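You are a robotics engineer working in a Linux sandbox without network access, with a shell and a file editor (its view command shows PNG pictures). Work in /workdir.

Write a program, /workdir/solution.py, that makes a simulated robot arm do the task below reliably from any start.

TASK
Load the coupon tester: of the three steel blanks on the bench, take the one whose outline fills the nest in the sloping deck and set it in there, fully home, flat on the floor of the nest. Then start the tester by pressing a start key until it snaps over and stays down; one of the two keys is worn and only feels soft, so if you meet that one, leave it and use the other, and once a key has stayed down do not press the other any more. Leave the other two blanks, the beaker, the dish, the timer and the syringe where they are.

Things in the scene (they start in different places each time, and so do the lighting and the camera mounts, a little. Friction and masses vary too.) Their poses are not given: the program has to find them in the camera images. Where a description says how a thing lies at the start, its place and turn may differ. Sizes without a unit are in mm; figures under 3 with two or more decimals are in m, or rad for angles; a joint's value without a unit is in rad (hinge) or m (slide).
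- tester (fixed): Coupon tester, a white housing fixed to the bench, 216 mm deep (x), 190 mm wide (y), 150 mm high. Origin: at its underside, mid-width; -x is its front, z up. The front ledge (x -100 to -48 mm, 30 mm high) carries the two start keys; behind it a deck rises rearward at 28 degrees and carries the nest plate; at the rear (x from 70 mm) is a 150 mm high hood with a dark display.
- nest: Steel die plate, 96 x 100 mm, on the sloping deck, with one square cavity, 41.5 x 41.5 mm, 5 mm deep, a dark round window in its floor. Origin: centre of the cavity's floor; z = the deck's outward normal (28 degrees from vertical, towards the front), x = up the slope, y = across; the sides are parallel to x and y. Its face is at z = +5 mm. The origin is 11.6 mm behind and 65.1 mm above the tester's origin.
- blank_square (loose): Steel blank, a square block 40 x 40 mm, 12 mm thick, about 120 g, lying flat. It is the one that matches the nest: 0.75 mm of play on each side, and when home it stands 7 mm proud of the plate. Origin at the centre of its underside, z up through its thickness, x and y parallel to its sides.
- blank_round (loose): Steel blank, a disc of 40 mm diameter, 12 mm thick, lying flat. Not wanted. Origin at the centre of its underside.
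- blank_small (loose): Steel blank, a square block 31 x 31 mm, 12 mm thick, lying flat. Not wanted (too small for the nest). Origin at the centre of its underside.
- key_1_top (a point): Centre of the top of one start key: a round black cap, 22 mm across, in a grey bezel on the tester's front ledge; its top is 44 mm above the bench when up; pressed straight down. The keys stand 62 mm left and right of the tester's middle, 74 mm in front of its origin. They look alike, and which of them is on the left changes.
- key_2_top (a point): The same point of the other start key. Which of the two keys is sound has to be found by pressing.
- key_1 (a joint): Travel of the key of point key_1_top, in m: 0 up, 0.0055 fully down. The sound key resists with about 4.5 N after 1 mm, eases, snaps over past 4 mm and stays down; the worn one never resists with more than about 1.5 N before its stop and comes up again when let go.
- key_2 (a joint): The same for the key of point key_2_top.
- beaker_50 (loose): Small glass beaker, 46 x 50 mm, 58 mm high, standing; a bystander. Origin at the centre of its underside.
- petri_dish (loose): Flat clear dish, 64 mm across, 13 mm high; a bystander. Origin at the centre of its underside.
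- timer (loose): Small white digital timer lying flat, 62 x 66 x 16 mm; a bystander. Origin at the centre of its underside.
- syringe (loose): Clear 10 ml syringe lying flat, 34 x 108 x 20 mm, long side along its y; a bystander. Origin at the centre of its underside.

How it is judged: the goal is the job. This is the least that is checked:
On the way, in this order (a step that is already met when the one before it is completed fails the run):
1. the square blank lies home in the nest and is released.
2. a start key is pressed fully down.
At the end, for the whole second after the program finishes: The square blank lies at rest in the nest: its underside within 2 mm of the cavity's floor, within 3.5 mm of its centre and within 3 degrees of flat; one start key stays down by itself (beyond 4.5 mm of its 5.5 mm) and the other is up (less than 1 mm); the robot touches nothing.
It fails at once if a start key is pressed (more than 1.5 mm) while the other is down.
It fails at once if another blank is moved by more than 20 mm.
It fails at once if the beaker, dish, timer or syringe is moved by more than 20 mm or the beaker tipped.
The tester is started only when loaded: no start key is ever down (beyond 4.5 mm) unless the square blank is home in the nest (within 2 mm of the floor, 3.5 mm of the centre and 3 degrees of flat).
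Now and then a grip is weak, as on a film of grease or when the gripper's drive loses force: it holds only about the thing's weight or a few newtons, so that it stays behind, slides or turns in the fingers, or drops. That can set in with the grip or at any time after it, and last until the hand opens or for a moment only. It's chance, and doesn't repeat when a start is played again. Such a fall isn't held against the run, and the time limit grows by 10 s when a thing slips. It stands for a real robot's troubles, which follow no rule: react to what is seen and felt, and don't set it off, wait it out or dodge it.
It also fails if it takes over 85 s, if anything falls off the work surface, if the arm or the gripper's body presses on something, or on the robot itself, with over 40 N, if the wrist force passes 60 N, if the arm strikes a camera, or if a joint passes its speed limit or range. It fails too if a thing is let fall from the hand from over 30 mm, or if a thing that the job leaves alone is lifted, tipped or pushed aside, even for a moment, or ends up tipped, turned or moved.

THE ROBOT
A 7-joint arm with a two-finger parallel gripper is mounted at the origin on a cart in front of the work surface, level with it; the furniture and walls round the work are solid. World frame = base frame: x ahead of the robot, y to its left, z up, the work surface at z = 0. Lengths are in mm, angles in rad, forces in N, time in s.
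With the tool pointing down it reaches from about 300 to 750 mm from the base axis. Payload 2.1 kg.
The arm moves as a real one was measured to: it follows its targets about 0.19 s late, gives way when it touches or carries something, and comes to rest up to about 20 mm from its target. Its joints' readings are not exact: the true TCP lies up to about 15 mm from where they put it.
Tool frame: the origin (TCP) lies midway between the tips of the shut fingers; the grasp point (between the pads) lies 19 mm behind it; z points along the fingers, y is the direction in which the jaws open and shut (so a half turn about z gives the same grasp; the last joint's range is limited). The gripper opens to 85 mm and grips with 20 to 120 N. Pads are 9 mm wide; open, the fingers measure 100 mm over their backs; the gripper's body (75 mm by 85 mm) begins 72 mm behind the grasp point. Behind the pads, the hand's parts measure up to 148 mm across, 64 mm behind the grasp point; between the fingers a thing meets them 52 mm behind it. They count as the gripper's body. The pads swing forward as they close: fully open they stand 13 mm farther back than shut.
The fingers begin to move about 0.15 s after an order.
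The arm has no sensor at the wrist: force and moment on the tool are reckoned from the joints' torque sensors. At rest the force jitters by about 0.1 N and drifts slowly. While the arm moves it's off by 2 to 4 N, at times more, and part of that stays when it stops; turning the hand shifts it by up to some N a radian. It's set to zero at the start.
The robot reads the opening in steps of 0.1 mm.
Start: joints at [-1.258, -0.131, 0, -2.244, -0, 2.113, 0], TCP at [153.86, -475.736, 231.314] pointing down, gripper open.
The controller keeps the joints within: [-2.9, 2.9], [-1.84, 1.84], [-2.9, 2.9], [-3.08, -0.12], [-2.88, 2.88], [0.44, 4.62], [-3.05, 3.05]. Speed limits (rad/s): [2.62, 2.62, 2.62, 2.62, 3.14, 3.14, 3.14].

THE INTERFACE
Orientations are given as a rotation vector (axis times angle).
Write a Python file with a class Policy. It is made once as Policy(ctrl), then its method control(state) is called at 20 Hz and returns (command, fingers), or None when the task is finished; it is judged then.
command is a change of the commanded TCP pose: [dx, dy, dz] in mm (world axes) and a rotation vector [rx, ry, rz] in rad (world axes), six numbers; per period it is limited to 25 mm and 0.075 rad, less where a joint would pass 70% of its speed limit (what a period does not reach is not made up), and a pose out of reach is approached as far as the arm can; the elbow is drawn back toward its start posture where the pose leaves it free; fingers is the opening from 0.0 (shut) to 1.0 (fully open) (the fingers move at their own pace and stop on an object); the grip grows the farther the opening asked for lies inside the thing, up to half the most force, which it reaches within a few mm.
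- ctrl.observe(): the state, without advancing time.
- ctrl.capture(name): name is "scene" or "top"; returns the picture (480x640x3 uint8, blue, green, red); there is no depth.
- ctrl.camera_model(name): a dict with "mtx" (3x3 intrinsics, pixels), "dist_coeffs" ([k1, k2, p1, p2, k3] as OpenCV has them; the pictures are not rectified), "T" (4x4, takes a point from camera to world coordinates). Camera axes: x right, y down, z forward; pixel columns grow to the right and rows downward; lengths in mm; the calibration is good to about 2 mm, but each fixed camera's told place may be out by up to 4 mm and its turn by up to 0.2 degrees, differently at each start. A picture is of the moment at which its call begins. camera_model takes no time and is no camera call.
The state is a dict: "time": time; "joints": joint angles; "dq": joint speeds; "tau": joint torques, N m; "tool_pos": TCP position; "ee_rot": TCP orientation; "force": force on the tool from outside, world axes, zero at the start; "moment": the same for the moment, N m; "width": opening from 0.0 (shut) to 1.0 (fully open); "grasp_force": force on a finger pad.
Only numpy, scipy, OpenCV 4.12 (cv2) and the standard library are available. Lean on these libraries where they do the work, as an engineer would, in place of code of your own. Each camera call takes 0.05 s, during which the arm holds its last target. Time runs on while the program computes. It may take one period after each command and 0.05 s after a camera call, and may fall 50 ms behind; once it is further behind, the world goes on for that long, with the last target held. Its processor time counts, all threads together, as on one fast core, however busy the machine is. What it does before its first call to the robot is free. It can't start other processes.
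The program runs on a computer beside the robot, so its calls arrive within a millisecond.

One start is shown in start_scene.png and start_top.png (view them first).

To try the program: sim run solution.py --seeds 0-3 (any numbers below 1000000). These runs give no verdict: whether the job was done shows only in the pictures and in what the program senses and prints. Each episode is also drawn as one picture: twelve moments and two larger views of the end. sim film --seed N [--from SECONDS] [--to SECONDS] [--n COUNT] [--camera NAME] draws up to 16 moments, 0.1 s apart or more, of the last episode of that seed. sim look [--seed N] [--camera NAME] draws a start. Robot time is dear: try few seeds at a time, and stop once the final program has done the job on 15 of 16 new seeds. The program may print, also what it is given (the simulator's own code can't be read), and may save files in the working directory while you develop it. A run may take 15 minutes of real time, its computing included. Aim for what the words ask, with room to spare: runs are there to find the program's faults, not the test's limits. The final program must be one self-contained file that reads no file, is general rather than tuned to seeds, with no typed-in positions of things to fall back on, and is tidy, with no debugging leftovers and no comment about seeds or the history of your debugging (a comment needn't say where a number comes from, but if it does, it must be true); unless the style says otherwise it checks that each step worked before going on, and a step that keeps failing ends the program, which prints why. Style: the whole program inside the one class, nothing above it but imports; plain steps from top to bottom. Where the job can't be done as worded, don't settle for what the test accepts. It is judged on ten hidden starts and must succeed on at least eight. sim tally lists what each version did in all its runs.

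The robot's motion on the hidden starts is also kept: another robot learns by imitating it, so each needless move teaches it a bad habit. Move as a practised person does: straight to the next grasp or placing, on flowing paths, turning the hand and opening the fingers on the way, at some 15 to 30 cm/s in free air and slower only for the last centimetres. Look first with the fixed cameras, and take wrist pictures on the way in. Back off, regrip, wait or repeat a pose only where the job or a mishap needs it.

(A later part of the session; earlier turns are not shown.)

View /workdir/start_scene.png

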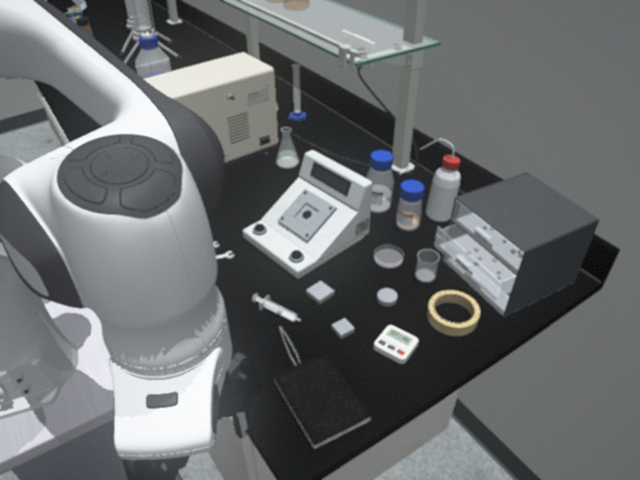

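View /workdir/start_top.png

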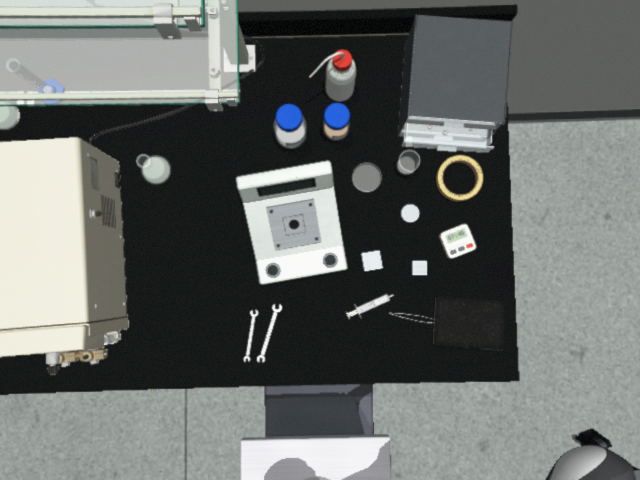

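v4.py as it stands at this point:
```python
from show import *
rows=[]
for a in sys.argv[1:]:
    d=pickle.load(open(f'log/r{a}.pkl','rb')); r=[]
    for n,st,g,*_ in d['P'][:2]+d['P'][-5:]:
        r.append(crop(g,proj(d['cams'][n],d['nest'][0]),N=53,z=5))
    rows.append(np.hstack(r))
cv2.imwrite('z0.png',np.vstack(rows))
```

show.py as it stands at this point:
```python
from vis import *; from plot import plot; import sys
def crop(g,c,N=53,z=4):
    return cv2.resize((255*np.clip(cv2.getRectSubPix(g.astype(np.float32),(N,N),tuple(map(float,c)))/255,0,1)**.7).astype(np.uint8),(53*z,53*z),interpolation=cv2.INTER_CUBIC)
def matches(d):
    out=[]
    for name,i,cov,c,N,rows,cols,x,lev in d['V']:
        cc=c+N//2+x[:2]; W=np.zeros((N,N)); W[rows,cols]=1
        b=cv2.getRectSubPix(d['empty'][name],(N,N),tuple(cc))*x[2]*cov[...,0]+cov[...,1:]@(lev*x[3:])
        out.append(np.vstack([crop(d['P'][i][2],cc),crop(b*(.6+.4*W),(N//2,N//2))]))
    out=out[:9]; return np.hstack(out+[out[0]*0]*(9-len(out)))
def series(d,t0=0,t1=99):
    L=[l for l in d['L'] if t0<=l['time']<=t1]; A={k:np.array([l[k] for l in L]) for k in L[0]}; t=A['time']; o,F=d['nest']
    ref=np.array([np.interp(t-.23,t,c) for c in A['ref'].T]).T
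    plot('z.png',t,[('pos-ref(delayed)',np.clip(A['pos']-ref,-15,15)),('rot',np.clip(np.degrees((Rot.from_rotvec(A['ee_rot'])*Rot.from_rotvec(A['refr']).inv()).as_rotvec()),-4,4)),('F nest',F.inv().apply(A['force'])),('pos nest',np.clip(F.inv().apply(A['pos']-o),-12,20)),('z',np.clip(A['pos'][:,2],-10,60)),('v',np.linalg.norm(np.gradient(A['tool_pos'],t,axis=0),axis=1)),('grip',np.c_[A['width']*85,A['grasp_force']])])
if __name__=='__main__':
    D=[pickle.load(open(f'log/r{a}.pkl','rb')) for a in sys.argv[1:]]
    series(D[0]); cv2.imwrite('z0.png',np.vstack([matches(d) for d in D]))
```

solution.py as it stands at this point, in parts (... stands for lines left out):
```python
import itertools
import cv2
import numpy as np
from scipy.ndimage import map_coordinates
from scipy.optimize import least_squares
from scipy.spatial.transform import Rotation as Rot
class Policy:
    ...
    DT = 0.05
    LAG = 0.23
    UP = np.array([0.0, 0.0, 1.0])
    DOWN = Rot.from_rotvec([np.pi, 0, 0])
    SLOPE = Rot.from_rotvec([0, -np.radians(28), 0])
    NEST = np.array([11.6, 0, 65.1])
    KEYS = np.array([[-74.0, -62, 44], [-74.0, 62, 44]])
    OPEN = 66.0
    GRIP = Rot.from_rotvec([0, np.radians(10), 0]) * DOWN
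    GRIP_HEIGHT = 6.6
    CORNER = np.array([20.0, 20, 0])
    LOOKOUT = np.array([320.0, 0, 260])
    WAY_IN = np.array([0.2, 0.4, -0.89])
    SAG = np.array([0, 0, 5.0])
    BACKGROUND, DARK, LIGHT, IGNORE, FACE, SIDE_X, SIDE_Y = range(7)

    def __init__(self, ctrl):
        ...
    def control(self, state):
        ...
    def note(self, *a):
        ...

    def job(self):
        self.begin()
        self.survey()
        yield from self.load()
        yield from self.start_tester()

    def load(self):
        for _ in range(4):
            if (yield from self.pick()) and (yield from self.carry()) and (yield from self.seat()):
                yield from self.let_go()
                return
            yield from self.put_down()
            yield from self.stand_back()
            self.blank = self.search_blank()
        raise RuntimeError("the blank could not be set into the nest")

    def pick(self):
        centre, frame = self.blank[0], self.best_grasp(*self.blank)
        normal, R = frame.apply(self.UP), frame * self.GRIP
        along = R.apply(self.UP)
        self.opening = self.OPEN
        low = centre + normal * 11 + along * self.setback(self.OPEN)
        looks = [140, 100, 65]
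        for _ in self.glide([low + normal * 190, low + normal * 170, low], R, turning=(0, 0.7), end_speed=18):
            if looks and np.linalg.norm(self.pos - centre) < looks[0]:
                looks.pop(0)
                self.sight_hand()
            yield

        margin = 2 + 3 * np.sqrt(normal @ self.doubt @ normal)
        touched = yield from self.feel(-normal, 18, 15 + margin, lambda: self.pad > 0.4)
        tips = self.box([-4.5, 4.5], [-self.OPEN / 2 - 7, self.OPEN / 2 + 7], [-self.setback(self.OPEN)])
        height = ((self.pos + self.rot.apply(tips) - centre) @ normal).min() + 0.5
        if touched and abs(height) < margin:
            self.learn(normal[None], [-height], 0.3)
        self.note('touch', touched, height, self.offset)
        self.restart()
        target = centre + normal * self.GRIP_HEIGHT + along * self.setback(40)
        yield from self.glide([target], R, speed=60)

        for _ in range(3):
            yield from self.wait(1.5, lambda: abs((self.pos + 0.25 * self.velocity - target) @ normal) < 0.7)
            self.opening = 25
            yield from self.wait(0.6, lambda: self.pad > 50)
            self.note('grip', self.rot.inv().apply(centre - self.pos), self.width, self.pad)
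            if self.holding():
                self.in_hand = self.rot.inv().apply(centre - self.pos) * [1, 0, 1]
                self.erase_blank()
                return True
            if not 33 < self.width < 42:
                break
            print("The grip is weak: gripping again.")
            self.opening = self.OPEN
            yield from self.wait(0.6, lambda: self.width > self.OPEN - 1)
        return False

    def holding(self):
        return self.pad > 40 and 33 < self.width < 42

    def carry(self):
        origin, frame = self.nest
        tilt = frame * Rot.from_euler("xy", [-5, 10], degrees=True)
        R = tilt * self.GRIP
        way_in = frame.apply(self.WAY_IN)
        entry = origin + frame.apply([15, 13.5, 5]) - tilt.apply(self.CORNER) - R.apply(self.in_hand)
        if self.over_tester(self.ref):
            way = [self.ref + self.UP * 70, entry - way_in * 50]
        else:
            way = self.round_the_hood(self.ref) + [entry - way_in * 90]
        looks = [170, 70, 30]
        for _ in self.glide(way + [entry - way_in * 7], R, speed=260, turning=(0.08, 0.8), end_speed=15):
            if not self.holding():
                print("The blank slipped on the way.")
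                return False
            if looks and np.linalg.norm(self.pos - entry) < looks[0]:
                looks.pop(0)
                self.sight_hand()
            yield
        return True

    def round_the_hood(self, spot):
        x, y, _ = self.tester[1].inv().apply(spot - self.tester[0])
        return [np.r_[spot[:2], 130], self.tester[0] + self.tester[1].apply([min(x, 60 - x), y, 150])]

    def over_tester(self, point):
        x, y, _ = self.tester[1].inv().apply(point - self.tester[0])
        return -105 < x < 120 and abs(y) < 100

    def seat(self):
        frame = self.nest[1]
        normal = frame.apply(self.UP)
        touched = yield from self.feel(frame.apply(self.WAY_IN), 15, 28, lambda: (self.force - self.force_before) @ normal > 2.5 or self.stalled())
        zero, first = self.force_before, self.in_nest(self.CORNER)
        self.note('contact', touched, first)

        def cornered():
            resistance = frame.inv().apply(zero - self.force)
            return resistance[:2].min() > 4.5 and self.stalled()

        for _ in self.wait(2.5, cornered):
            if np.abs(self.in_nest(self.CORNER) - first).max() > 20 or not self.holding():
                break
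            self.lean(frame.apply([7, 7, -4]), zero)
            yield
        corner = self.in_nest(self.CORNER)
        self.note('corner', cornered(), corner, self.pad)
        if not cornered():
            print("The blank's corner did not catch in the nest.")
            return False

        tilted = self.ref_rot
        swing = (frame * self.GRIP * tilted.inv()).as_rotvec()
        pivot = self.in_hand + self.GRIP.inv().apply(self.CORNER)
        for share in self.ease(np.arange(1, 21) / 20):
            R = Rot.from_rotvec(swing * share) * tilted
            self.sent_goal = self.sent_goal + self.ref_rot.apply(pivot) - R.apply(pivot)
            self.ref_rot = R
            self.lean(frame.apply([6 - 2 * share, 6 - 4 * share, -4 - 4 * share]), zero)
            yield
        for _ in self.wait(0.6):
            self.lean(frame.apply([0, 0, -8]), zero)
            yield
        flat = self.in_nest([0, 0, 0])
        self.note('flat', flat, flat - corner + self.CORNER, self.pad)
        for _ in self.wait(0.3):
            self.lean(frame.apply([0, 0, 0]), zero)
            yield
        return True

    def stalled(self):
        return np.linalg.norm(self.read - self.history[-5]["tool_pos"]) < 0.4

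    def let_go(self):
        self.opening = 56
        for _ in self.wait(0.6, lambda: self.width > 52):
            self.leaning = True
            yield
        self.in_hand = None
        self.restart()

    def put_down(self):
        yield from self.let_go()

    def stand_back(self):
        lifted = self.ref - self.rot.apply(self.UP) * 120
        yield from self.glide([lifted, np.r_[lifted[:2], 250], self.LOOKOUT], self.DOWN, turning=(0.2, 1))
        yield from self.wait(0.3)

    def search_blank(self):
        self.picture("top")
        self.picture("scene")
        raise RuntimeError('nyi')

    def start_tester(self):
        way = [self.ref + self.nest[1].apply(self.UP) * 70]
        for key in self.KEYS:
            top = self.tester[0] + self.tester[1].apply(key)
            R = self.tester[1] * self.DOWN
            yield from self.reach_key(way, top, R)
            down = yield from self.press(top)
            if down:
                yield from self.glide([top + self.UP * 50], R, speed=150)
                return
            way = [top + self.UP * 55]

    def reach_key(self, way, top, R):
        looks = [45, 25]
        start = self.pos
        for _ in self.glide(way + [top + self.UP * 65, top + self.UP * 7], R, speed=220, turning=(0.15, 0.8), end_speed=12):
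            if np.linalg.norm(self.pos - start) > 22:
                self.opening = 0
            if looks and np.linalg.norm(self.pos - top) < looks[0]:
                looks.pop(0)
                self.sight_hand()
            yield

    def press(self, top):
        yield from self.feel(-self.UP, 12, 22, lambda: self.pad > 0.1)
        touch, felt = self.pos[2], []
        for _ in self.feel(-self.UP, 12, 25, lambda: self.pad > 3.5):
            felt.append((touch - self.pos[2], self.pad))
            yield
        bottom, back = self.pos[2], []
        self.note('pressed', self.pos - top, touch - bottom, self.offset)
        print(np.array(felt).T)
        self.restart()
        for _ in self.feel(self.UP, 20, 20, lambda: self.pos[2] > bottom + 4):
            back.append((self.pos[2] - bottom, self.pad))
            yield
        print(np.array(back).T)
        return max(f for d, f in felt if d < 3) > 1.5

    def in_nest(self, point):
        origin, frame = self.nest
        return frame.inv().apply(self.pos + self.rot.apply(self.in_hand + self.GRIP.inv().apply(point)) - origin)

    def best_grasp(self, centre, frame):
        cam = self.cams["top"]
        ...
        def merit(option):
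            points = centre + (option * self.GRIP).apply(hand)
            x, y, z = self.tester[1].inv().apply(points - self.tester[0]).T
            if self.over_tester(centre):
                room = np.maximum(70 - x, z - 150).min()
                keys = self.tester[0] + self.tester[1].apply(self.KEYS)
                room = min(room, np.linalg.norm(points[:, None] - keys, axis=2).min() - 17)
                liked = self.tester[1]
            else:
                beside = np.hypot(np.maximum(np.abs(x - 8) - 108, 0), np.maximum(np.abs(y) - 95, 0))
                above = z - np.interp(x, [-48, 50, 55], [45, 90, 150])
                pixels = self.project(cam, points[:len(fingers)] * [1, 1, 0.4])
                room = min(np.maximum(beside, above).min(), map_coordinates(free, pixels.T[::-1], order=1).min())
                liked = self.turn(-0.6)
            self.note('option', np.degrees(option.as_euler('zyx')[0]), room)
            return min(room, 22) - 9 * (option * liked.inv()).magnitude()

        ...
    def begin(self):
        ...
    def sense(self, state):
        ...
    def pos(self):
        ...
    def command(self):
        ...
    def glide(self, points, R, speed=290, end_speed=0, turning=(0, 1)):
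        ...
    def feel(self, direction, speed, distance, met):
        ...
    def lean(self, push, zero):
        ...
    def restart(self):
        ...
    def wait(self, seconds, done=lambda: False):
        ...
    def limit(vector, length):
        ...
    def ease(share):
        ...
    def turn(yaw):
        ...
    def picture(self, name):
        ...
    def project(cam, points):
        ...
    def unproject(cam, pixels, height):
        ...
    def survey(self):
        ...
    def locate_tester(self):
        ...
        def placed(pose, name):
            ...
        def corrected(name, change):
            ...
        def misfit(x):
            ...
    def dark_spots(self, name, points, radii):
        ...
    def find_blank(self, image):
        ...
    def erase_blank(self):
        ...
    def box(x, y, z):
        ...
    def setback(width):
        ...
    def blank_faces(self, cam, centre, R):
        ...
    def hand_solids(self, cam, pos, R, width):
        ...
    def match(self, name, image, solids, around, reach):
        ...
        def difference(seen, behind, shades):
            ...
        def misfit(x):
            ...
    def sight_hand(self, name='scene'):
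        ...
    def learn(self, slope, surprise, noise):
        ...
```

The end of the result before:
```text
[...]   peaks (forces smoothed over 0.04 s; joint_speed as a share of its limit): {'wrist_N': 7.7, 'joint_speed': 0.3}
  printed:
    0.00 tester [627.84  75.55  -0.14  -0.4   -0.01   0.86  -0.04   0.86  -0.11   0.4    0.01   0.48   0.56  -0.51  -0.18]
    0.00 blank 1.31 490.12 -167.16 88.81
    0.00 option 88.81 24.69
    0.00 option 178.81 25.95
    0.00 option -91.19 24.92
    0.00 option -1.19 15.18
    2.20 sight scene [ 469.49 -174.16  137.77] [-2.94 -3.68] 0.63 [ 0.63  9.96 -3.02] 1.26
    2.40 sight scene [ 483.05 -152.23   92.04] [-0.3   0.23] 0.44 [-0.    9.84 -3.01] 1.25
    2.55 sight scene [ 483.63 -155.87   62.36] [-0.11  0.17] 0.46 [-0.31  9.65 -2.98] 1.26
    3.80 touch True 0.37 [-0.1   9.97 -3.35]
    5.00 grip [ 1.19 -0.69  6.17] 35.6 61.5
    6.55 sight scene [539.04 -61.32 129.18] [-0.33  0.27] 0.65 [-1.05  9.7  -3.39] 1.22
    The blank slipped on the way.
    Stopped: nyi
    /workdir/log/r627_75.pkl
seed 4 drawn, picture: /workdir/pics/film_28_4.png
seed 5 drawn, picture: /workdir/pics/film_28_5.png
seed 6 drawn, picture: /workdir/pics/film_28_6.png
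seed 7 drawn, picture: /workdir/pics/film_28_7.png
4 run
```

```bash
cd /workdir; python3 v4.py 608_114 615_172 585_12; cp z0.png z1.png; python3 - <<'E'
from show import *
for a in ['608_114','615_172','585_12']:
    d=pickle.load(open(f'log/r{a}.pkl','rb')); o,F=d['nest']
    t0=[t for t,n in d['N'] if n[0]=='contact'][0]; ih=d['P'][6][4]; G=Rot.from_rotvec([0,np.radians(10),0])*Rot.from_rotvec([np.pi,0,0])
    print(a)
    for l in [l for l in d['L'] if t0-.3<l['time']<t0+3.8][::3]:
        R=Rot.from_rotvec(l['ee_rot']); print(round(l['time'],2),F.inv().apply(l['pos']+R.apply(ih+G.inv().apply([20,20,0]))-o),F.inv().apply(l['pos']+R.apply(ih)-o),np.degrees((F.inv()*R*G.inv()).as_rotvec()),F.inv().apply(l['force']),round(l['grasp_force'],2),round(l['width']*85,2))
d=pickle.load(open('log/r627_75.pkl','rb'))
for l in d['L']:
    if 6.3<l['time']<7.4: print(round(l['time'],2),l['pos'],l['grasp_force'],l['width']*85)
E
```

View /workdir/z1.png

View /workdir/pics/film_28_7.png

```text
608_114
8.38 [14.92 13.87  5.41] [-4.44 -6.08 10.63] [-4.91 10.15  0.5 ] [ 3.37  2.34 -2.28] 61.47 35.75
8.53 [14.97 14.66  2.7 ] [-4.39 -5.28  7.91] [-5.04 10.01  0.51] [ 2.6   2.04 -2.66] 61.47 35.75
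8.68 [15.48 15.04  1.21] [-3.86 -4.92  6.43] [-5.18  9.9   0.57] [3.11 0.15 0.19] 61.79 35.75
8.82 [17.73 16.26  1.35] [-1.6  -3.73  6.5 ] [-5.24  9.64  0.67] [ 1.8  -1.84 -0.81] 61.68 35.75
8.97 [22.34 18.59  0.97] [ 3.   -1.43  5.97] [-5.19  9.25  0.72] [ 1.75 -0.55  1.55] 61.87 35.75
9.12 [24.69 19.96  0.74] [ 5.33 -0.04  5.75] [-5.26  9.2   0.66] [-0.34 -1.41  3.86] 62.0 35.75
9.28 [24.91 20.26  0.7 ] [5.46 0.4  5.9 ] [-5.44  9.54  0.31] [-1.12 -1.85  3.14] 61.84 35.75
9.43 [25.1  21.72  0.57] [5.54 2.   5.93] [-5.54  9.93 -0.07] [-1.85 -1.22  3.41] 61.75 35.75
9.57 [25.24 23.93 -0.03] [5.61 4.31 5.4 ] [-5.52 10.15 -0.35] [-0.68 -2.38 -0.06] 61.43 35.75
9.72 [25.02 24.85 -1.06] [5.38 5.27 4.46] [-5.59 10.33 -0.41] [-0.73 -2.44  1.15] 61.64 35.75
9.88 [25.16 24.9  -0.92] [5.57 5.27 4.66] [-5.6  10.49 -0.27] [-0.96 -3.08  1.18] 61.61 35.75
10.03 [25.16 24.96 -0.95] [5.66 5.25 4.65] [-5.54 10.61 -0.04] [-2.16 -3.04  1.72] 61.64 35.75
10.18 [25.13 25.   -0.94] [5.72 5.2  4.64] [-5.46 10.66  0.2 ] [-2.35 -2.63  2.  ] 61.65 35.75
10.32 [25.16 25.07 -0.95] [5.81 5.2  4.62] [-5.48 10.62  0.39] [-3.6  -2.92  3.07] 61.69 35.75
10.47 [24.72 25.31 -2.09] [5.35 5.41 3.26] [-5.27 10.19  0.43] [-4.97 -5.25 14.37] 62.56 35.75
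10.62 [24.83 25.68 -1.56] [5.2  5.78 2.72] [-4.    8.32  0.16] [-5.87 -4.19 10.52] 62.37 35.75
10.78 [24.79 26.24 -0.68] [4.95 6.25 1.89] [-2.03  5.34  0.11] [-6.45 -3.22  6.97] 62.13 35.75
10.93 [24.33 27.03 -0.11] [4.59 6.79 0.89] [-0.36  2.53  0.68] [-4.27  0.77  8.22] 62.43 35.75
11.07 [24.28 27.44  1.23] [4.54 7.18 1.22] [0.49 0.49 0.75] [-1.66  0.21  4.11] 62.01 35.75
11.22 [24.29 27.57  1.75] [4.51 7.36 1.33] [ 0.68 -0.53  0.62] [-1.07  0.52  5.05] 61.99 35.75
11.38 [24.28 27.59  1.87] [4.45 7.43 1.33] [ 0.65 -0.93  0.48] [-0.69  1.45  5.14] 61.94 35.75
11.53 [24.28 27.55  1.89] [4.42 7.42 1.33] [ 0.56 -1.02  0.39] [0.11 1.93 2.89] 61.76 35.75
11.68 [24.27 27.48  1.9 ] [4.39 7.37 1.36] [ 0.5  -1.05  0.33] [1.04 2.78 0.55] 61.58 35.75
11.82 [24.26 27.49  1.9 ] [4.36 7.39 1.37] [ 0.47 -1.06  0.28] [ 1.52  2.63 -0.08] 61.53 35.75
11.97 [24.28 27.49  1.92] [4.38 7.4  1.39] [ 0.46 -1.06  0.26] [ 1.63  2.45 -0.51] 61.5 35.75
12.12 [24.17 27.44  1.87] [4.26 7.35 1.35] [ 0.45 -1.05  0.26] [ 3.28  2.7  -0.56] 0.0 41.71
12.28 [25.39 26.64  1.99] [5.46 6.58 1.45] [ 0.41 -1.13  0.17] [ 3.44  2.86 -1.35] 0.0 55.95
615_172
8.86 [15.1 13.9  2.4] [-4.17 -6.09  7.74] [-5.38 10.06  0.72] [-1.21 -3.38  1.09] 61.99 35.89
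9.01 [16.16 14.09  0.3 ] [-3.09 -5.93  5.65] [-5.54  9.92  0.81] [-1.88 -3.5   0.44] 62.0 35.89
9.16 [17.17 14.77 -0.92] [-2.06 -5.27  4.42] [-5.65  9.77  0.9 ] [-0.84 -1.51  3.88] 62.28 35.89
9.31 [18.74 16.76 -0.91] [-0.56 -3.24  4.37] [-5.6   9.66  0.74] [-0.4  -3.04  3.68] 62.24 35.89
9.46 [22.2  20.59 -1.21] [2.73 0.74 3.94] [-5.34  9.5   0.28] [-2.12 -3.24  2.67] 62.28 35.89
9.61 [25.49 24.89 -2.19] [5.84 5.18 2.83] [-5.07  9.41 -0.2 ] [-2.6  -3.61  2.67] 62.05 35.89
9.76 [25.43 24.88 -2.97] [5.77 5.24 2.27] [-5.35  9.73 -0.32] [-3.48 -5.22  5.34] 62.34 35.89
9.91 [25.57 24.87 -2.97] [5.92 5.29 2.54] [-5.73 10.14 -0.42] [-4.86 -6.18  5.29] 62.35 35.89
10.06 [25.67 24.92 -2.97] [6.08 5.33 2.74] [-5.98 10.51 -0.32] [-5.08 -7.46  4.35] 62.33 35.89
10.21 [25.71 25.03 -2.98] [6.22 5.37 2.8 ] [-5.96 10.73 -0.1 ] [-5.81 -7.93  4.39] 62.35 35.89
10.36 [25.61 25.07 -2.98] [6.21 5.31 2.78] [-5.83 10.82  0.14] [-4.98 -7.7   3.94] 62.37 35.89
10.51 [25.74 25.26 -3.12] [6.41 5.41 2.59] [-5.74 10.76  0.38] [-8.2  -7.82  8.18] 62.62 35.89
10.66 [25.53 25.53 -3.65] [6.16 5.6  1.57] [-5.18  9.9   0.5 ] [ -9.02 -11.25  14.81] 63.29 35.89
10.81 [25.61 25.99 -2.94] [5.96 6.02 0.89] [-3.52  7.48  0.27] [-8.72 -9.56 15.01] 63.26 35.89
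10.96 [25.59 26.43 -2.  ] [5.7  6.43 0.16] [-1.63  4.57  0.06] [-7.53 -8.96 10.2 ] 63.01 35.89
11.11 [25.41 27.1  -1.2 ] [ 5.6   6.92 -0.44] [-0.19  2.01  0.51] [-6.7  -6.57  7.79] 64.46 35.89
11.26 [25.23 27.46 -0.33] [ 5.47  7.22 -0.41] [0.59 0.37 0.68] [-5.56 -6.36  6.39] 66.09 35.89
11.41 [25.16 27.5   0.02] [ 5.36  7.3  -0.38] [ 0.74 -0.42  0.59] [-5.04 -4.6   5.48] 66.41 35.89
11.56 [25.09 27.48  0.1 ] [ 5.26  7.32 -0.44] [ 0.71 -0.82  0.48] [-4.36 -4.27  6.5 ] 66.81 35.89
11.71 [25.06 27.43  0.09] [ 5.21  7.3  -0.45] [ 0.6  -0.94  0.4 ] [-3.69 -3.48  6.29] 66.45 35.89
11.86 [25.06 27.38  0.11] [ 5.19  7.26 -0.41] [ 0.51 -0.98  0.34] [-3.94 -3.37  4.3 ] 65.47 35.89
12.01 [25.05 27.36  0.13] [ 5.17  7.25 -0.38] [ 0.45 -1.    0.31] [-3.17 -3.03  3.05] 64.85 35.89
12.16 [25.06 27.37  0.15] [ 5.17  7.27 -0.35] [ 0.42 -1.02  0.29] [-3.05 -3.39  2.1 ] 64.44 35.89
12.31 [24.78 27.28 -0.01] [ 4.83  7.23 -0.48] [ 0.37 -1.    0.13] [-1.99 -2.82  0.1 ] 0.0 49.26
12.46 [24.74 27.56  0.05] [ 4.75  7.55 -0.42] [ 0.37 -1.    0.02] [-2.   -2.9  -0.83] 0.0 55.95
12.61 [25.65 27.63  0.83] [5.61 7.68 0.32] [ 0.41 -1.06 -0.13] [-2.55 -3.67  0.33] 0.0 55.95
12.76 [29.63 27.65  7.35] [9.55 7.73 6.76] [ 0.41 -1.28 -0.23] [-3.65 -1.94 -0.37] 0.0 55.95
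585_12
7.58 [14.98 14.85  3.51] [-4.41 -5.08  8.71] [-4.93 10.09  0.44] [-3.59 -2.5   1.61] 61.86 35.31
7.72 [15.26 15.39  1.47] [-4.12 -4.54  6.68] [-5.01 10.03  0.45] [-3.17 -0.49  2.29] 61.86 35.31
7.88 [15.86 15.59  0.46] [-3.51 -4.34  5.7 ] [-5.13  9.99  0.48] [-4.66 -0.01  4.9 ] 62.14 35.31
8.03 [17.62 16.7   0.43] [-1.74 -3.25  5.64] [-5.21  9.83  0.55] [-5.13 -1.36  3.95] 62.11 35.31
8.18 [21.21 19.89  0.03] [ 1.85 -0.09  5.14] [-5.21  9.54  0.63] [-5.8  -3.16  4.02] 62.17 35.31
8.32 [22.63 23.39 -1.28] [3.31 3.37 3.81] [-5.21  9.48  0.73] [-8.25 -2.37  6.02] 62.33 35.31
8.47 [22.59 23.81 -1.42] [3.32 3.78 3.78] [-5.38  9.67  0.82] [-8.65 -2.71  6.45] 62.35 35.31
8.62 [22.71 23.89 -1.36] [3.47 3.87 4.02] [-5.6   9.96  0.82] [-8.68 -3.65  6.96] 62.34 35.31
8.78 [22.9  23.92 -1.27] [3.63 3.97 4.25] [-5.73 10.22  0.67] [-8.85 -4.55  6.74] 62.29 35.31
8.93 [23.08 23.97 -1.21] [3.73 4.1  4.38] [-5.78 10.38  0.43] [-9.48 -6.14  6.6 ] 62.26 35.31
9.07 [23.19 23.99 -1.19] [3.76 4.22 4.42] [-5.78 10.42  0.17] [-9.02 -6.12  6.02] 62.25 35.31
9.22 [23.27 24.01 -1.19] [3.76 4.31 4.43] [-5.77 10.44 -0.06] [-9.59 -7.76  5.91] 62.27 35.31
9.38 [23.24 23.96 -1.21] [3.64 4.35 4.42] [-5.75 10.47 -0.32] [-8.63 -9.06  5.48] 62.29 35.31
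9.53 [23.32 23.97 -1.67] [3.63 4.43 3.82] [-5.49 10.34 -0.55] [-11.16 -10.09  12.12] 62.84 35.31
9.68 [23.02 24.28 -2.08] [3.25 4.6  2.59] [-4.42  9.01 -0.4 ] [-11.09  -8.97  15.77] 63.16 35.31
9.82 [23.12 24.82 -1.53] [3.18 5.   1.56] [-2.67  6.19 -0.3 ] [-11.27  -7.65  12.64] 62.97 35.31
9.97 [23.18 25.35 -0.99] [3.13 5.45 0.45] [-1.06  3.08 -0.25] [-10.63  -3.57   9.71] 62.83 35.31
10.12 [23.31 25.82 -0.41] [ 3.24  5.89 -0.11] [-0.13  0.73 -0.21] [-8.44 -3.69 11.02] 62.77 35.31
10.28 [23.4  26.11  0.  ] [ 3.34  6.17 -0.26] [ 0.25 -0.5  -0.17] [-6.51 -5.42  8.44] 62.67 35.31
10.43 [23.37 26.16  0.12] [ 3.32  6.22 -0.33] [ 0.38 -0.9  -0.16] [-6.95 -5.52  8.82] 62.62 35.31
10.57 [23.32 26.14  0.12] [ 3.28  6.18 -0.36] [ 0.44 -0.94 -0.14] [-6.27 -4.67  8.65] 62.61 35.31
10.72 [23.29 26.08  0.12] [ 3.26  6.12 -0.37] [ 0.46 -0.94 -0.11] [-6.34 -3.81  8.77] 62.57 35.31
10.88 [23.28 26.04  0.12] [ 3.25  6.08 -0.37] [ 0.46 -0.94 -0.11] [-6.22 -3.13  8.76] 62.56 35.31
11.03 [23.28 26.01  0.18] [ 3.25  6.05 -0.31] [ 0.45 -0.94 -0.11] [-5.84 -2.55  5.69] 62.23 35.31
11.18 [23.29 25.98  0.21] [ 3.25  6.02 -0.28] [ 0.45 -0.94 -0.11] [-5.61 -2.28  4.48] 62.09 35.31
11.32 [23.7  27.58  0.81] [3.71 7.57 0.28] [ 0.51 -1.01  0.03] [-3.32 -1.47  2.95] 0.0 55.22
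11.47 [24.46 29.52  1.69] [4.54 9.44 1.1 ] [ 0.57 -1.12  0.23] [-3.67 -1.14  2.7 ] 0.0 55.95
6.35 [527.98 -86.13 129.  ] 61.51611801353283 35.60245901639344
6.4 [530.57 -80.13 129.14] 61.51575603755191 35.60245901639344
6.45 [533.33 -74.03 129.2 ] 61.515639235731214 35.60245901639344
6.5 [536.17 -67.77 129.19] 61.51555761345662 35.60245901639344
6.55 [538.09 -61.6  129.13] 61.51539814774878 35.60245901639344
6.65 [543.77 -48.02 129.2 ] 61.517324801534414 35.60245901639344
6.7 [545.89 -41.09 129.2 ] 61.51665190584026 35.60245901639344
6.75 [548.01 -35.09 129.37] 61.5134767012205 35.60245901639344
6.8 [551.13 -28.95 129.71] 61.516740205697715 35.60245901639344
6.85 [554.94 -21.21 129.58] 61.51936631533317 35.60245901639344
6.9 [558.43 -11.7  128.42] 61.519937915727496 35.60245901639344
6.95 [561.58  -0.97 126.38] 61.52068272116594 35.60245901639344
7.0 [564.79  10.15 123.77] 60.43982129660435 35.60245901639344
7.05 [568.42  20.78 120.85] 13.64569678902626 38.65409836065574
7.1 [572.62  30.37 117.85] 33.34625989185952 36.76498829039812
7.15 [577.08  38.75 114.63] 61.2135477620177 34.73056206088993
7.2 [581.18  45.58 111.39] 61.192920638713986 34.73056206088993
7.25 [584.34  50.2  108.33] 0.0 40.68852459016394
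7.3 [586.88  52.39 106.06] 0.0 48.0996487119438
7.35 [588.97  52.65 104.8 ] 0.0 55.0748243559719
```

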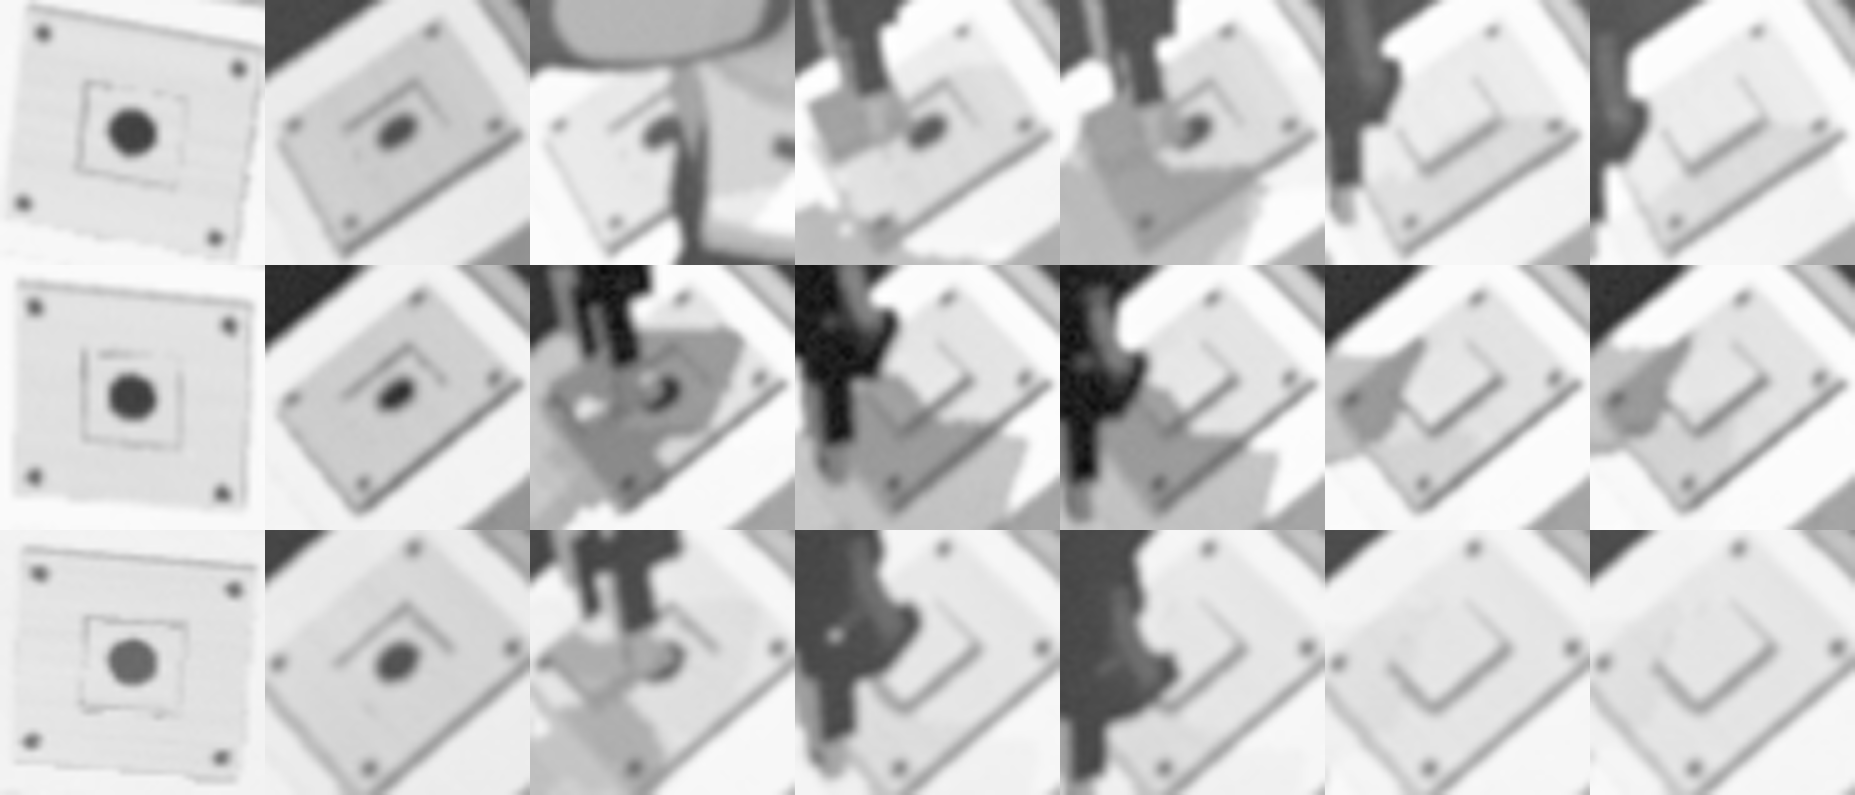

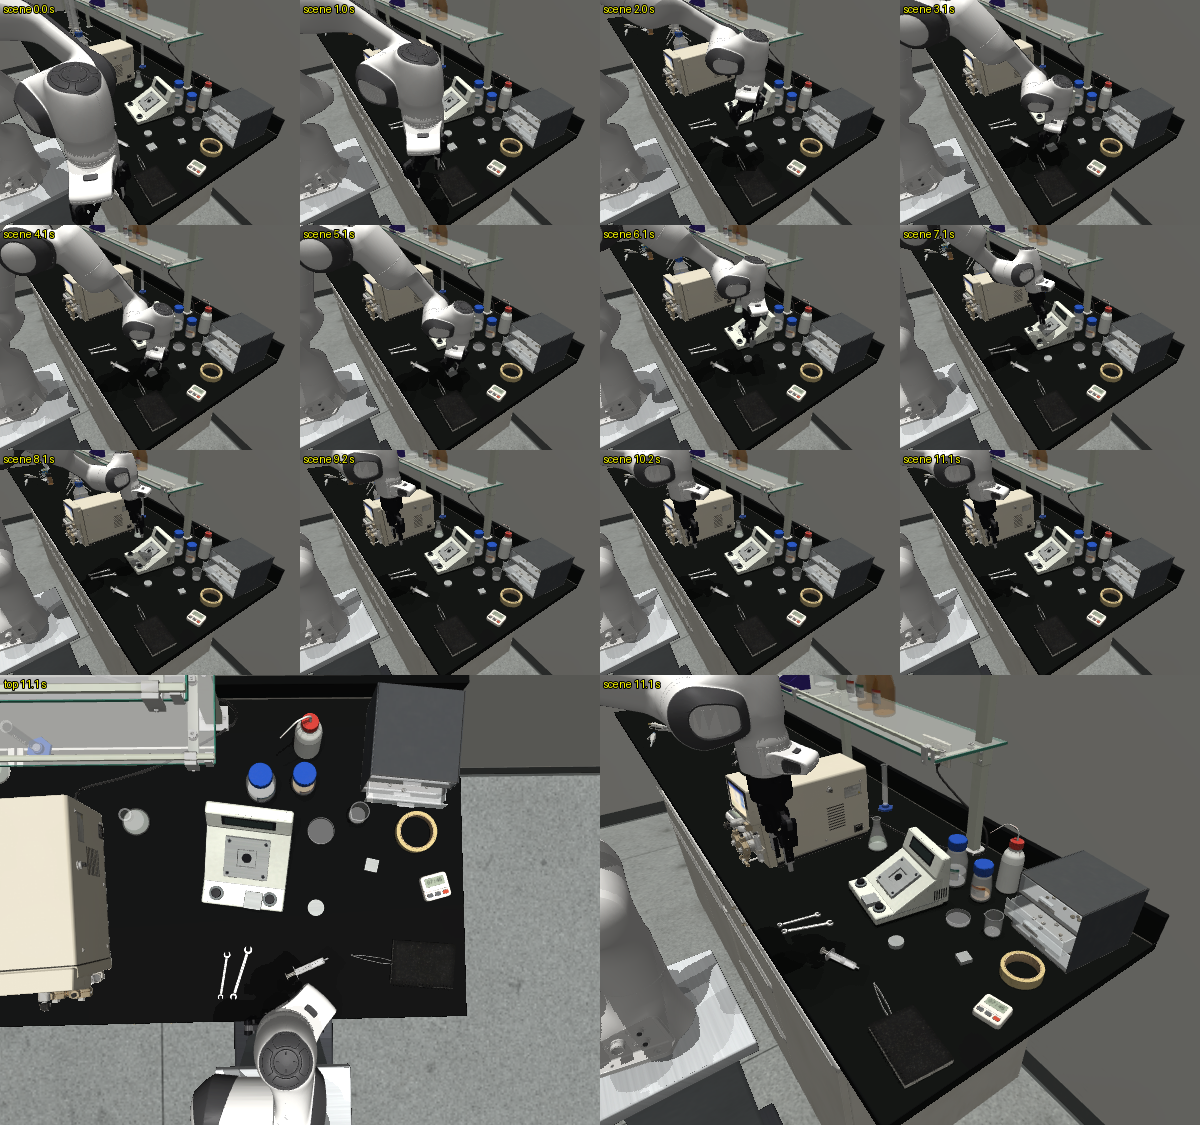

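```bash
cd /workdir; python3 - <<'E'
s=open('solution.py').read()
def rep(a,b):
    global s
    assert a in s,a
    s=s.replace(a,b)
def sub(a,b,new):
    global s
    i=s.index(a); j=s.index(b,i); s=s[:i]+new+s[j:]
sub("    def load(self):","    def pick(self):",'''    def load(self):
        self.spot = self.blank[0], self.best_grasp(*self.blank)
        for _ in range(4):
            from_bench = not self.over_tester(self.blank[0])
            if (yield from self.pick()) and from_bench and (yield from self.carry()) and (yield from self.seat()):
                yield from self.let_go()
                return
            yield from self.put_down()
            yield from self.stand_back()
            self.blank = self.search_blank()
        raise RuntimeError("the blank could not be set into the nest")

''')
rep("GRIP_HEIGHT = 6.6","GRIP_HEIGHT = 5.6")
rep("lambda: abs((self.pos + 0.25 * self.velocity - target) @ normal) < 0.7)","lambda: abs((self.pos - target) @ normal) < 0.6 and abs(self.velocity @ normal) < 4)")
rep("""            if self.holding():
                self.in_hand""","""            if self.pad > 40 and 33 < self.width < 42:
                yield
                self.grip_width = self.width
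                self.in_hand""")
rep("return self.pad > 40 and 33 < self.width < 42\n\n    def carry","return self.pad > 40 and abs(self.width - self.grip_width) < 0.45\n\n    def carry")
rep("if looks and np.linalg.norm(self.pos - entry) < looks[0]:","if looks and np.linalg.norm(self.pos - entry) < looks[0] and self.pos[2] > entry[2]:")
sub("        if self.over_tester(self.ref):\n            way = [self.ref + self.UP * 70","        looks = [170","        way = self.round_the_hood(self.ref) + [entry - way_in * 90]\n")
sub("    def seat(self):","    def stalled",'''    def seat(self):
        frame = self.nest[1]
        normal, free_pad = frame.apply(self.UP), self.pad
        yield from self.feel(frame.apply(self.WAY_IN), 15, 28, lambda: (self.force - self.force_before) @ normal > 4 or abs(self.pad - free_pad) > 0.15)
        zero, first = self.force_before, self.in_nest(self.CORNER)
        self.note('contact', first)

        def cornered():
            return frame.inv().apply(zero - self.force)[:2].min() > 4.5 and self.stalled()

        for _ in self.wait(2.5, cornered):
            if np.abs(self.in_nest(self.CORNER) - first).max() > 22 or not self.holding():
                break
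            self.lean(frame.apply([7, 7, -4]), zero)
            yield
        corner = self.in_nest(self.CORNER)
        self.note('corner', cornered(), corner, self.pad - free_pad, self.width)
        if not (cornered() and self.holding() and corner[2] < first[2] - 0.5):
            print("The blank's corner did not catch in the nest.")
            return False

        tilted = self.ref_rot
        swing = (frame * self.GRIP * tilted.inv()).as_rotvec()
        for share in self.ease(np.arange(1, 21) / 20):
            self.ref_rot = Rot.from_rotvec(swing * share) * tilted
            self.lean(frame.apply([6 - 2 * share, 6 - 4 * share, -4 - 4 * share]), zero)
            yield
        for _ in self.wait(0.7):
            self.lean(frame.apply([0, 0, -8]), zero)
            yield
        flat = self.in_nest([0, 0, 0])
        self.note('flat', flat, flat[2] - corner[2], self.pad - free_pad, self.width)
        home = self.holding() and (self.pad > free_pad + 2 or flat[2] < corner[2] + 1.6)
        for _ in self.wait(0.3):
            self.lean(np.zeros(3), zero)
            yield
        return home

''')
sub("    def put_down(self):","    def stand_back",'''    def put_down(self):
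        def in_fingers():
            return self.opening < 40 and self.width > 30

        resting = self.in_hand is None or self.in_nest([0, 0, 0])[2] < 12 and self.over_tester(self.pos) and self.pad < 40
        yield from self.wait(0.1)
        if in_fingers() and not resting:
            self.restart()
            centre, frame = self.spot
            low = centre + self.UP * 25
            way = [np.r_[low[:2], max(self.ref[2], 25)]]
            if np.linalg.norm((self.ref - centre)[:2]) > 50:
                way = [np.r_[self.ref[:2], 160], *self.round_the_hood(centre)[::-1], centre + self.UP * 110]
            for _ in self.glide(way + [low], frame * self.GRIP, speed=220, turning=(0.1, 0.8), end_speed=20):
                if not in_fingers():
                    break
                yield
            yield from self.feel(-self.UP, 20, 40, lambda: not in_fingers() or (self.force - self.force_before)[2] > 4)
        yield from self.let_go()

''')
sub("    def start_tester(self):","    def reach_key",'''    def start_tester(self):
        way = [self.ref + self.nest[1].apply(self.UP) * 70]
        for key in self.KEYS:
            top, R = self.tester[0] + self.tester[1].apply(key), self.tester[1] * self.DOWN
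            for _ in range(3):
                yield from self.reach_key(way, top, R)
                verdict = yield from self.press()
                way = [top + self.UP * 55]
                if verdict != "unclear":
                    break
            if verdict != "worn":
                break
        yield from self.glide(way, R, speed=150)
        if verdict != "down":
            raise RuntimeError("no start key was felt to snap over and stay down")

''')
sub("    def press(self, top):","    def in_nest",'''    def press(self):
        yield from self.feel(-self.UP, 12, 22, lambda: self.pad > 0.1)
        touch, resistance = self.pos[2], 0
        for _ in self.feel(-self.UP, 12, 25, lambda: self.pad > 3.2):
            if 0.4 < touch - self.pos[2] < 3.5:
                resistance = max(resistance, self.pad)
            yield
        bottom, push_back = self.pos[2], []
        self.restart()
        for _ in self.feel(self.UP, 20, 20, lambda: self.pos[2] > bottom + 3.5):
            if self.pos[2] > bottom + 1.2:
                push_back.append(self.pad)
            yield
        self.note('pressed', touch - 44, touch - bottom, resistance, np.array(push_back), self.offset)
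        snapped, came_up = resistance > 1.5, max(push_back, default=self.pad) > 0.1
        if touch - bottom < 4.3 or snapped == came_up:
            return "unclear"
        return "down" if snapped else "worn"

''')
rep("            self.note('option', np.degrees(option.as_euler('zyx')[0]), room)\n","")
open('solution.py','w').write(s)
E
cat > drop.txt <<'E'

Dev=Policy
class Policy(Dev):
    once=True
    def seat(s):
        if not s.once: return (yield from super().seat())
        s.once=False
        o,F=s.nest; x,y,z,yaw=DROPS[int(s.tester[0][0])]; print('drop',x,y,z,yaw)
        R=F*s.turn(yaw)*s.GRIP
        yield from s.glide([s.ref+F.apply([0,0,30]),o+F.apply([x,y,z+30]),o+F.apply([x,y,z+6])],R); yield from s.wait(.5)
        yield from s.let_go(); yield from s.wait(.5)
        return False
DROPS={591:(-7,-8,8,.1),584:(10,-28,15,.4),548:(0,-70,15,.2),608:(-45,-15,20,-.3),615:(5,4,8,0),585:(-10,15,10,.7)}
E
cat solution.py wrap.txt drop.txt > dev.py; sim run dev.py --seeds 1-6 | grep -v sight
cat > v6.py <<'E'
from show import *
rows=[]
for a in sys.argv[1:]:
    d=pickle.load(open(f'log/r{a}.pkl','rb'))
    i=[i for i,p in enumerate(d['P']) if p[0]=='top'][1]
    rows.append(np.vstack([crop(g,proj(d['cams'][n],d['tester'][0]+d['tester'][1].apply([-30,0,50])),N=121,z=5) for n,st,g,*_ in d['P'][i:i+2]]))
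cv2.imwrite('z0.png',np.hstack(rows))
E
python3 v6.py 591_134 584_174 548_115 608_114 615_172 585_12 627_75; mkdir -p drops; for a in 591_134 584_174 548_115 608_114 615_172 585_12 627_75; do cp log/r$a.pkl drops/; done
```

View /workdir/z0.png

```text
seed 1: ran (14.42 s, 0.07 s of it while the program computed)
  peaks (forces smoothed over 0.04 s; joint_speed as a share of its limit): {'wrist_N': 4.78, 'joint_speed': 0.41}
  printed:
    0.00 tester [591.2  134.29   0.22   0.94  -0.62   0.55  -0.81  -1.11  -0.08  -0.94   0.62   0.1    0.75   0.78   1.03]
    0.00 blank 0.72 660.23 -127.01 55.13
    4.15 touch True 1.26 [-0.88 11.96 -4.32]
    6.05 grip [ 2.18 -0.44  5.17] 35.89 61.61
    drop -7 -8 8 0.1
    Stopped: nyi
    /workdir/log/r591_134.pkl
seed 2: ran (15.35 s, 0.25 s of it while the program computed)
  peaks (forces smoothed over 0.04 s; joint_speed as a share of its limit): {'wrist_N': 7.27, 'joint_speed': 0.37}
  printed:
    0.00 tester [584.41 174.28  -0.2   -0.77   0.01  -0.17   0.14   1.44   0.84   0.77  -0.01   0.09  -0.78  -0.32  -1.65]
    0.00 blank 0.65 594.89 -214.42 61.59
    3.94 touch True 1.46 [ 1.36 12.56 -4.41]
    5.79 grip [ 0.79 -1.79  5.45] 35.75 61.44
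    drop 10 -28 15 0.4
    Stopped: nyi
    /workdir/log/r584_174.pkl
seed 3: ran (11.59 s, 0.09 s of it while the program computed)
  peaks (forces smoothed over 0.04 s; joint_speed as a share of its limit): {'wrist_N': 6.66, 'joint_speed': 0.38}
  printed:
    0.00 tester [548.72 115.32   0.04   0.12   0.71   0.37   1.05   0.3   -0.    -0.12  -0.71   0.63   0.34  -0.36  -0.18]
    0.00 blank 1.24 598.23 -224.41 59.45
    3.80 touch True 1.4 [ 1.69  9.99 -4.57]
    5.65 grip [ 0.7  -1.79  5.47] 35.75 61.4
    The blank slipped on the way.
    Stopped: nyi
    /workdir/log/r548_115.pkl
seed 4: ran (14.3 s)
  peaks (forces smoothed over 0.04 s; joint_speed as a share of its limit): {'wrist_N': 8.81, 'joint_speed': 0.35}
  printed:
    0.00 tester [608.75 114.11  -0.21   0.17   0.02   1.54   0.18  -0.2    0.68  -0.17  -0.02  -0.15   0.11  -0.04  -0.55]
    0.00 blank 1.18 554.2 -38.6 12.3
    4.15 touch True 0.81 [-2.91 11.88 -3.37]
    5.90 grip [ 1.34 -1.06  5.69] 35.75 61.45
    drop -45 -15 20 -0.3
    Stopped: nyi
    /workdir/log/r608_114.pkl
seed 5: ran (15.0 s)
  peaks (forces smoothed over 0.04 s; joint_speed as a share of its limit): {'wrist_N': 4.66, 'joint_speed': 0.33}
  printed:
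    0.00 tester [615.36 172.77  -0.11   0.02  -0.71   2.4   -0.77   0.08   0.72  -0.02   0.71   0.18  -0.29   0.2   -0.43]
    0.00 blank 1.11 666.34 -198.13 11.53
    4.05 touch True 1.38 [ 2.84 11.84 -4.13]
    5.95 grip [ 1.86 -1.25  5.31] 35.89 61.58
    drop 5 4 8 0
    Stopped: nyi
    /workdir/log/r615_172.pkl
seed 6: ran (14.0 s)
  peaks (forces smoothed over 0.04 s; joint_speed as a share of its limit): {'wrist_N': 5.95, 'joint_speed': 0.36}
  printed:
    0.00 tester [585.6   12.15  -0.06   0.1    0.53  -1.25   0.69  -0.35   0.07  -0.1   -0.53  -0.85  -1.42   0.32  -0.18]
    0.00 blank 1.37 574.94 -185.82 36.85
    3.85 touch True 0.6 [ 2.39  9.6  -3.42]
    5.70 grip [ 1.72 -0.43  5.44] 35.89 61.63
    drop -10 15 10 0.7
    Stopped: nyi
    /workdir/log/r585_12.pkl
seed 1 drawn, picture: /workdir/pics/film_34_1.png
seed 2 drawn, picture: /workdir/pics/film_34_2.png
seed 3 drawn, picture: /workdir/pics/film_34_3.png
seed 4 drawn, picture: /workdir/pics/film_34_4.png
seed 5 drawn, picture: /workdir/pics/film_34_5.png
seed 6 drawn, picture: /workdir/pics/film_34_6.png
6 run
```

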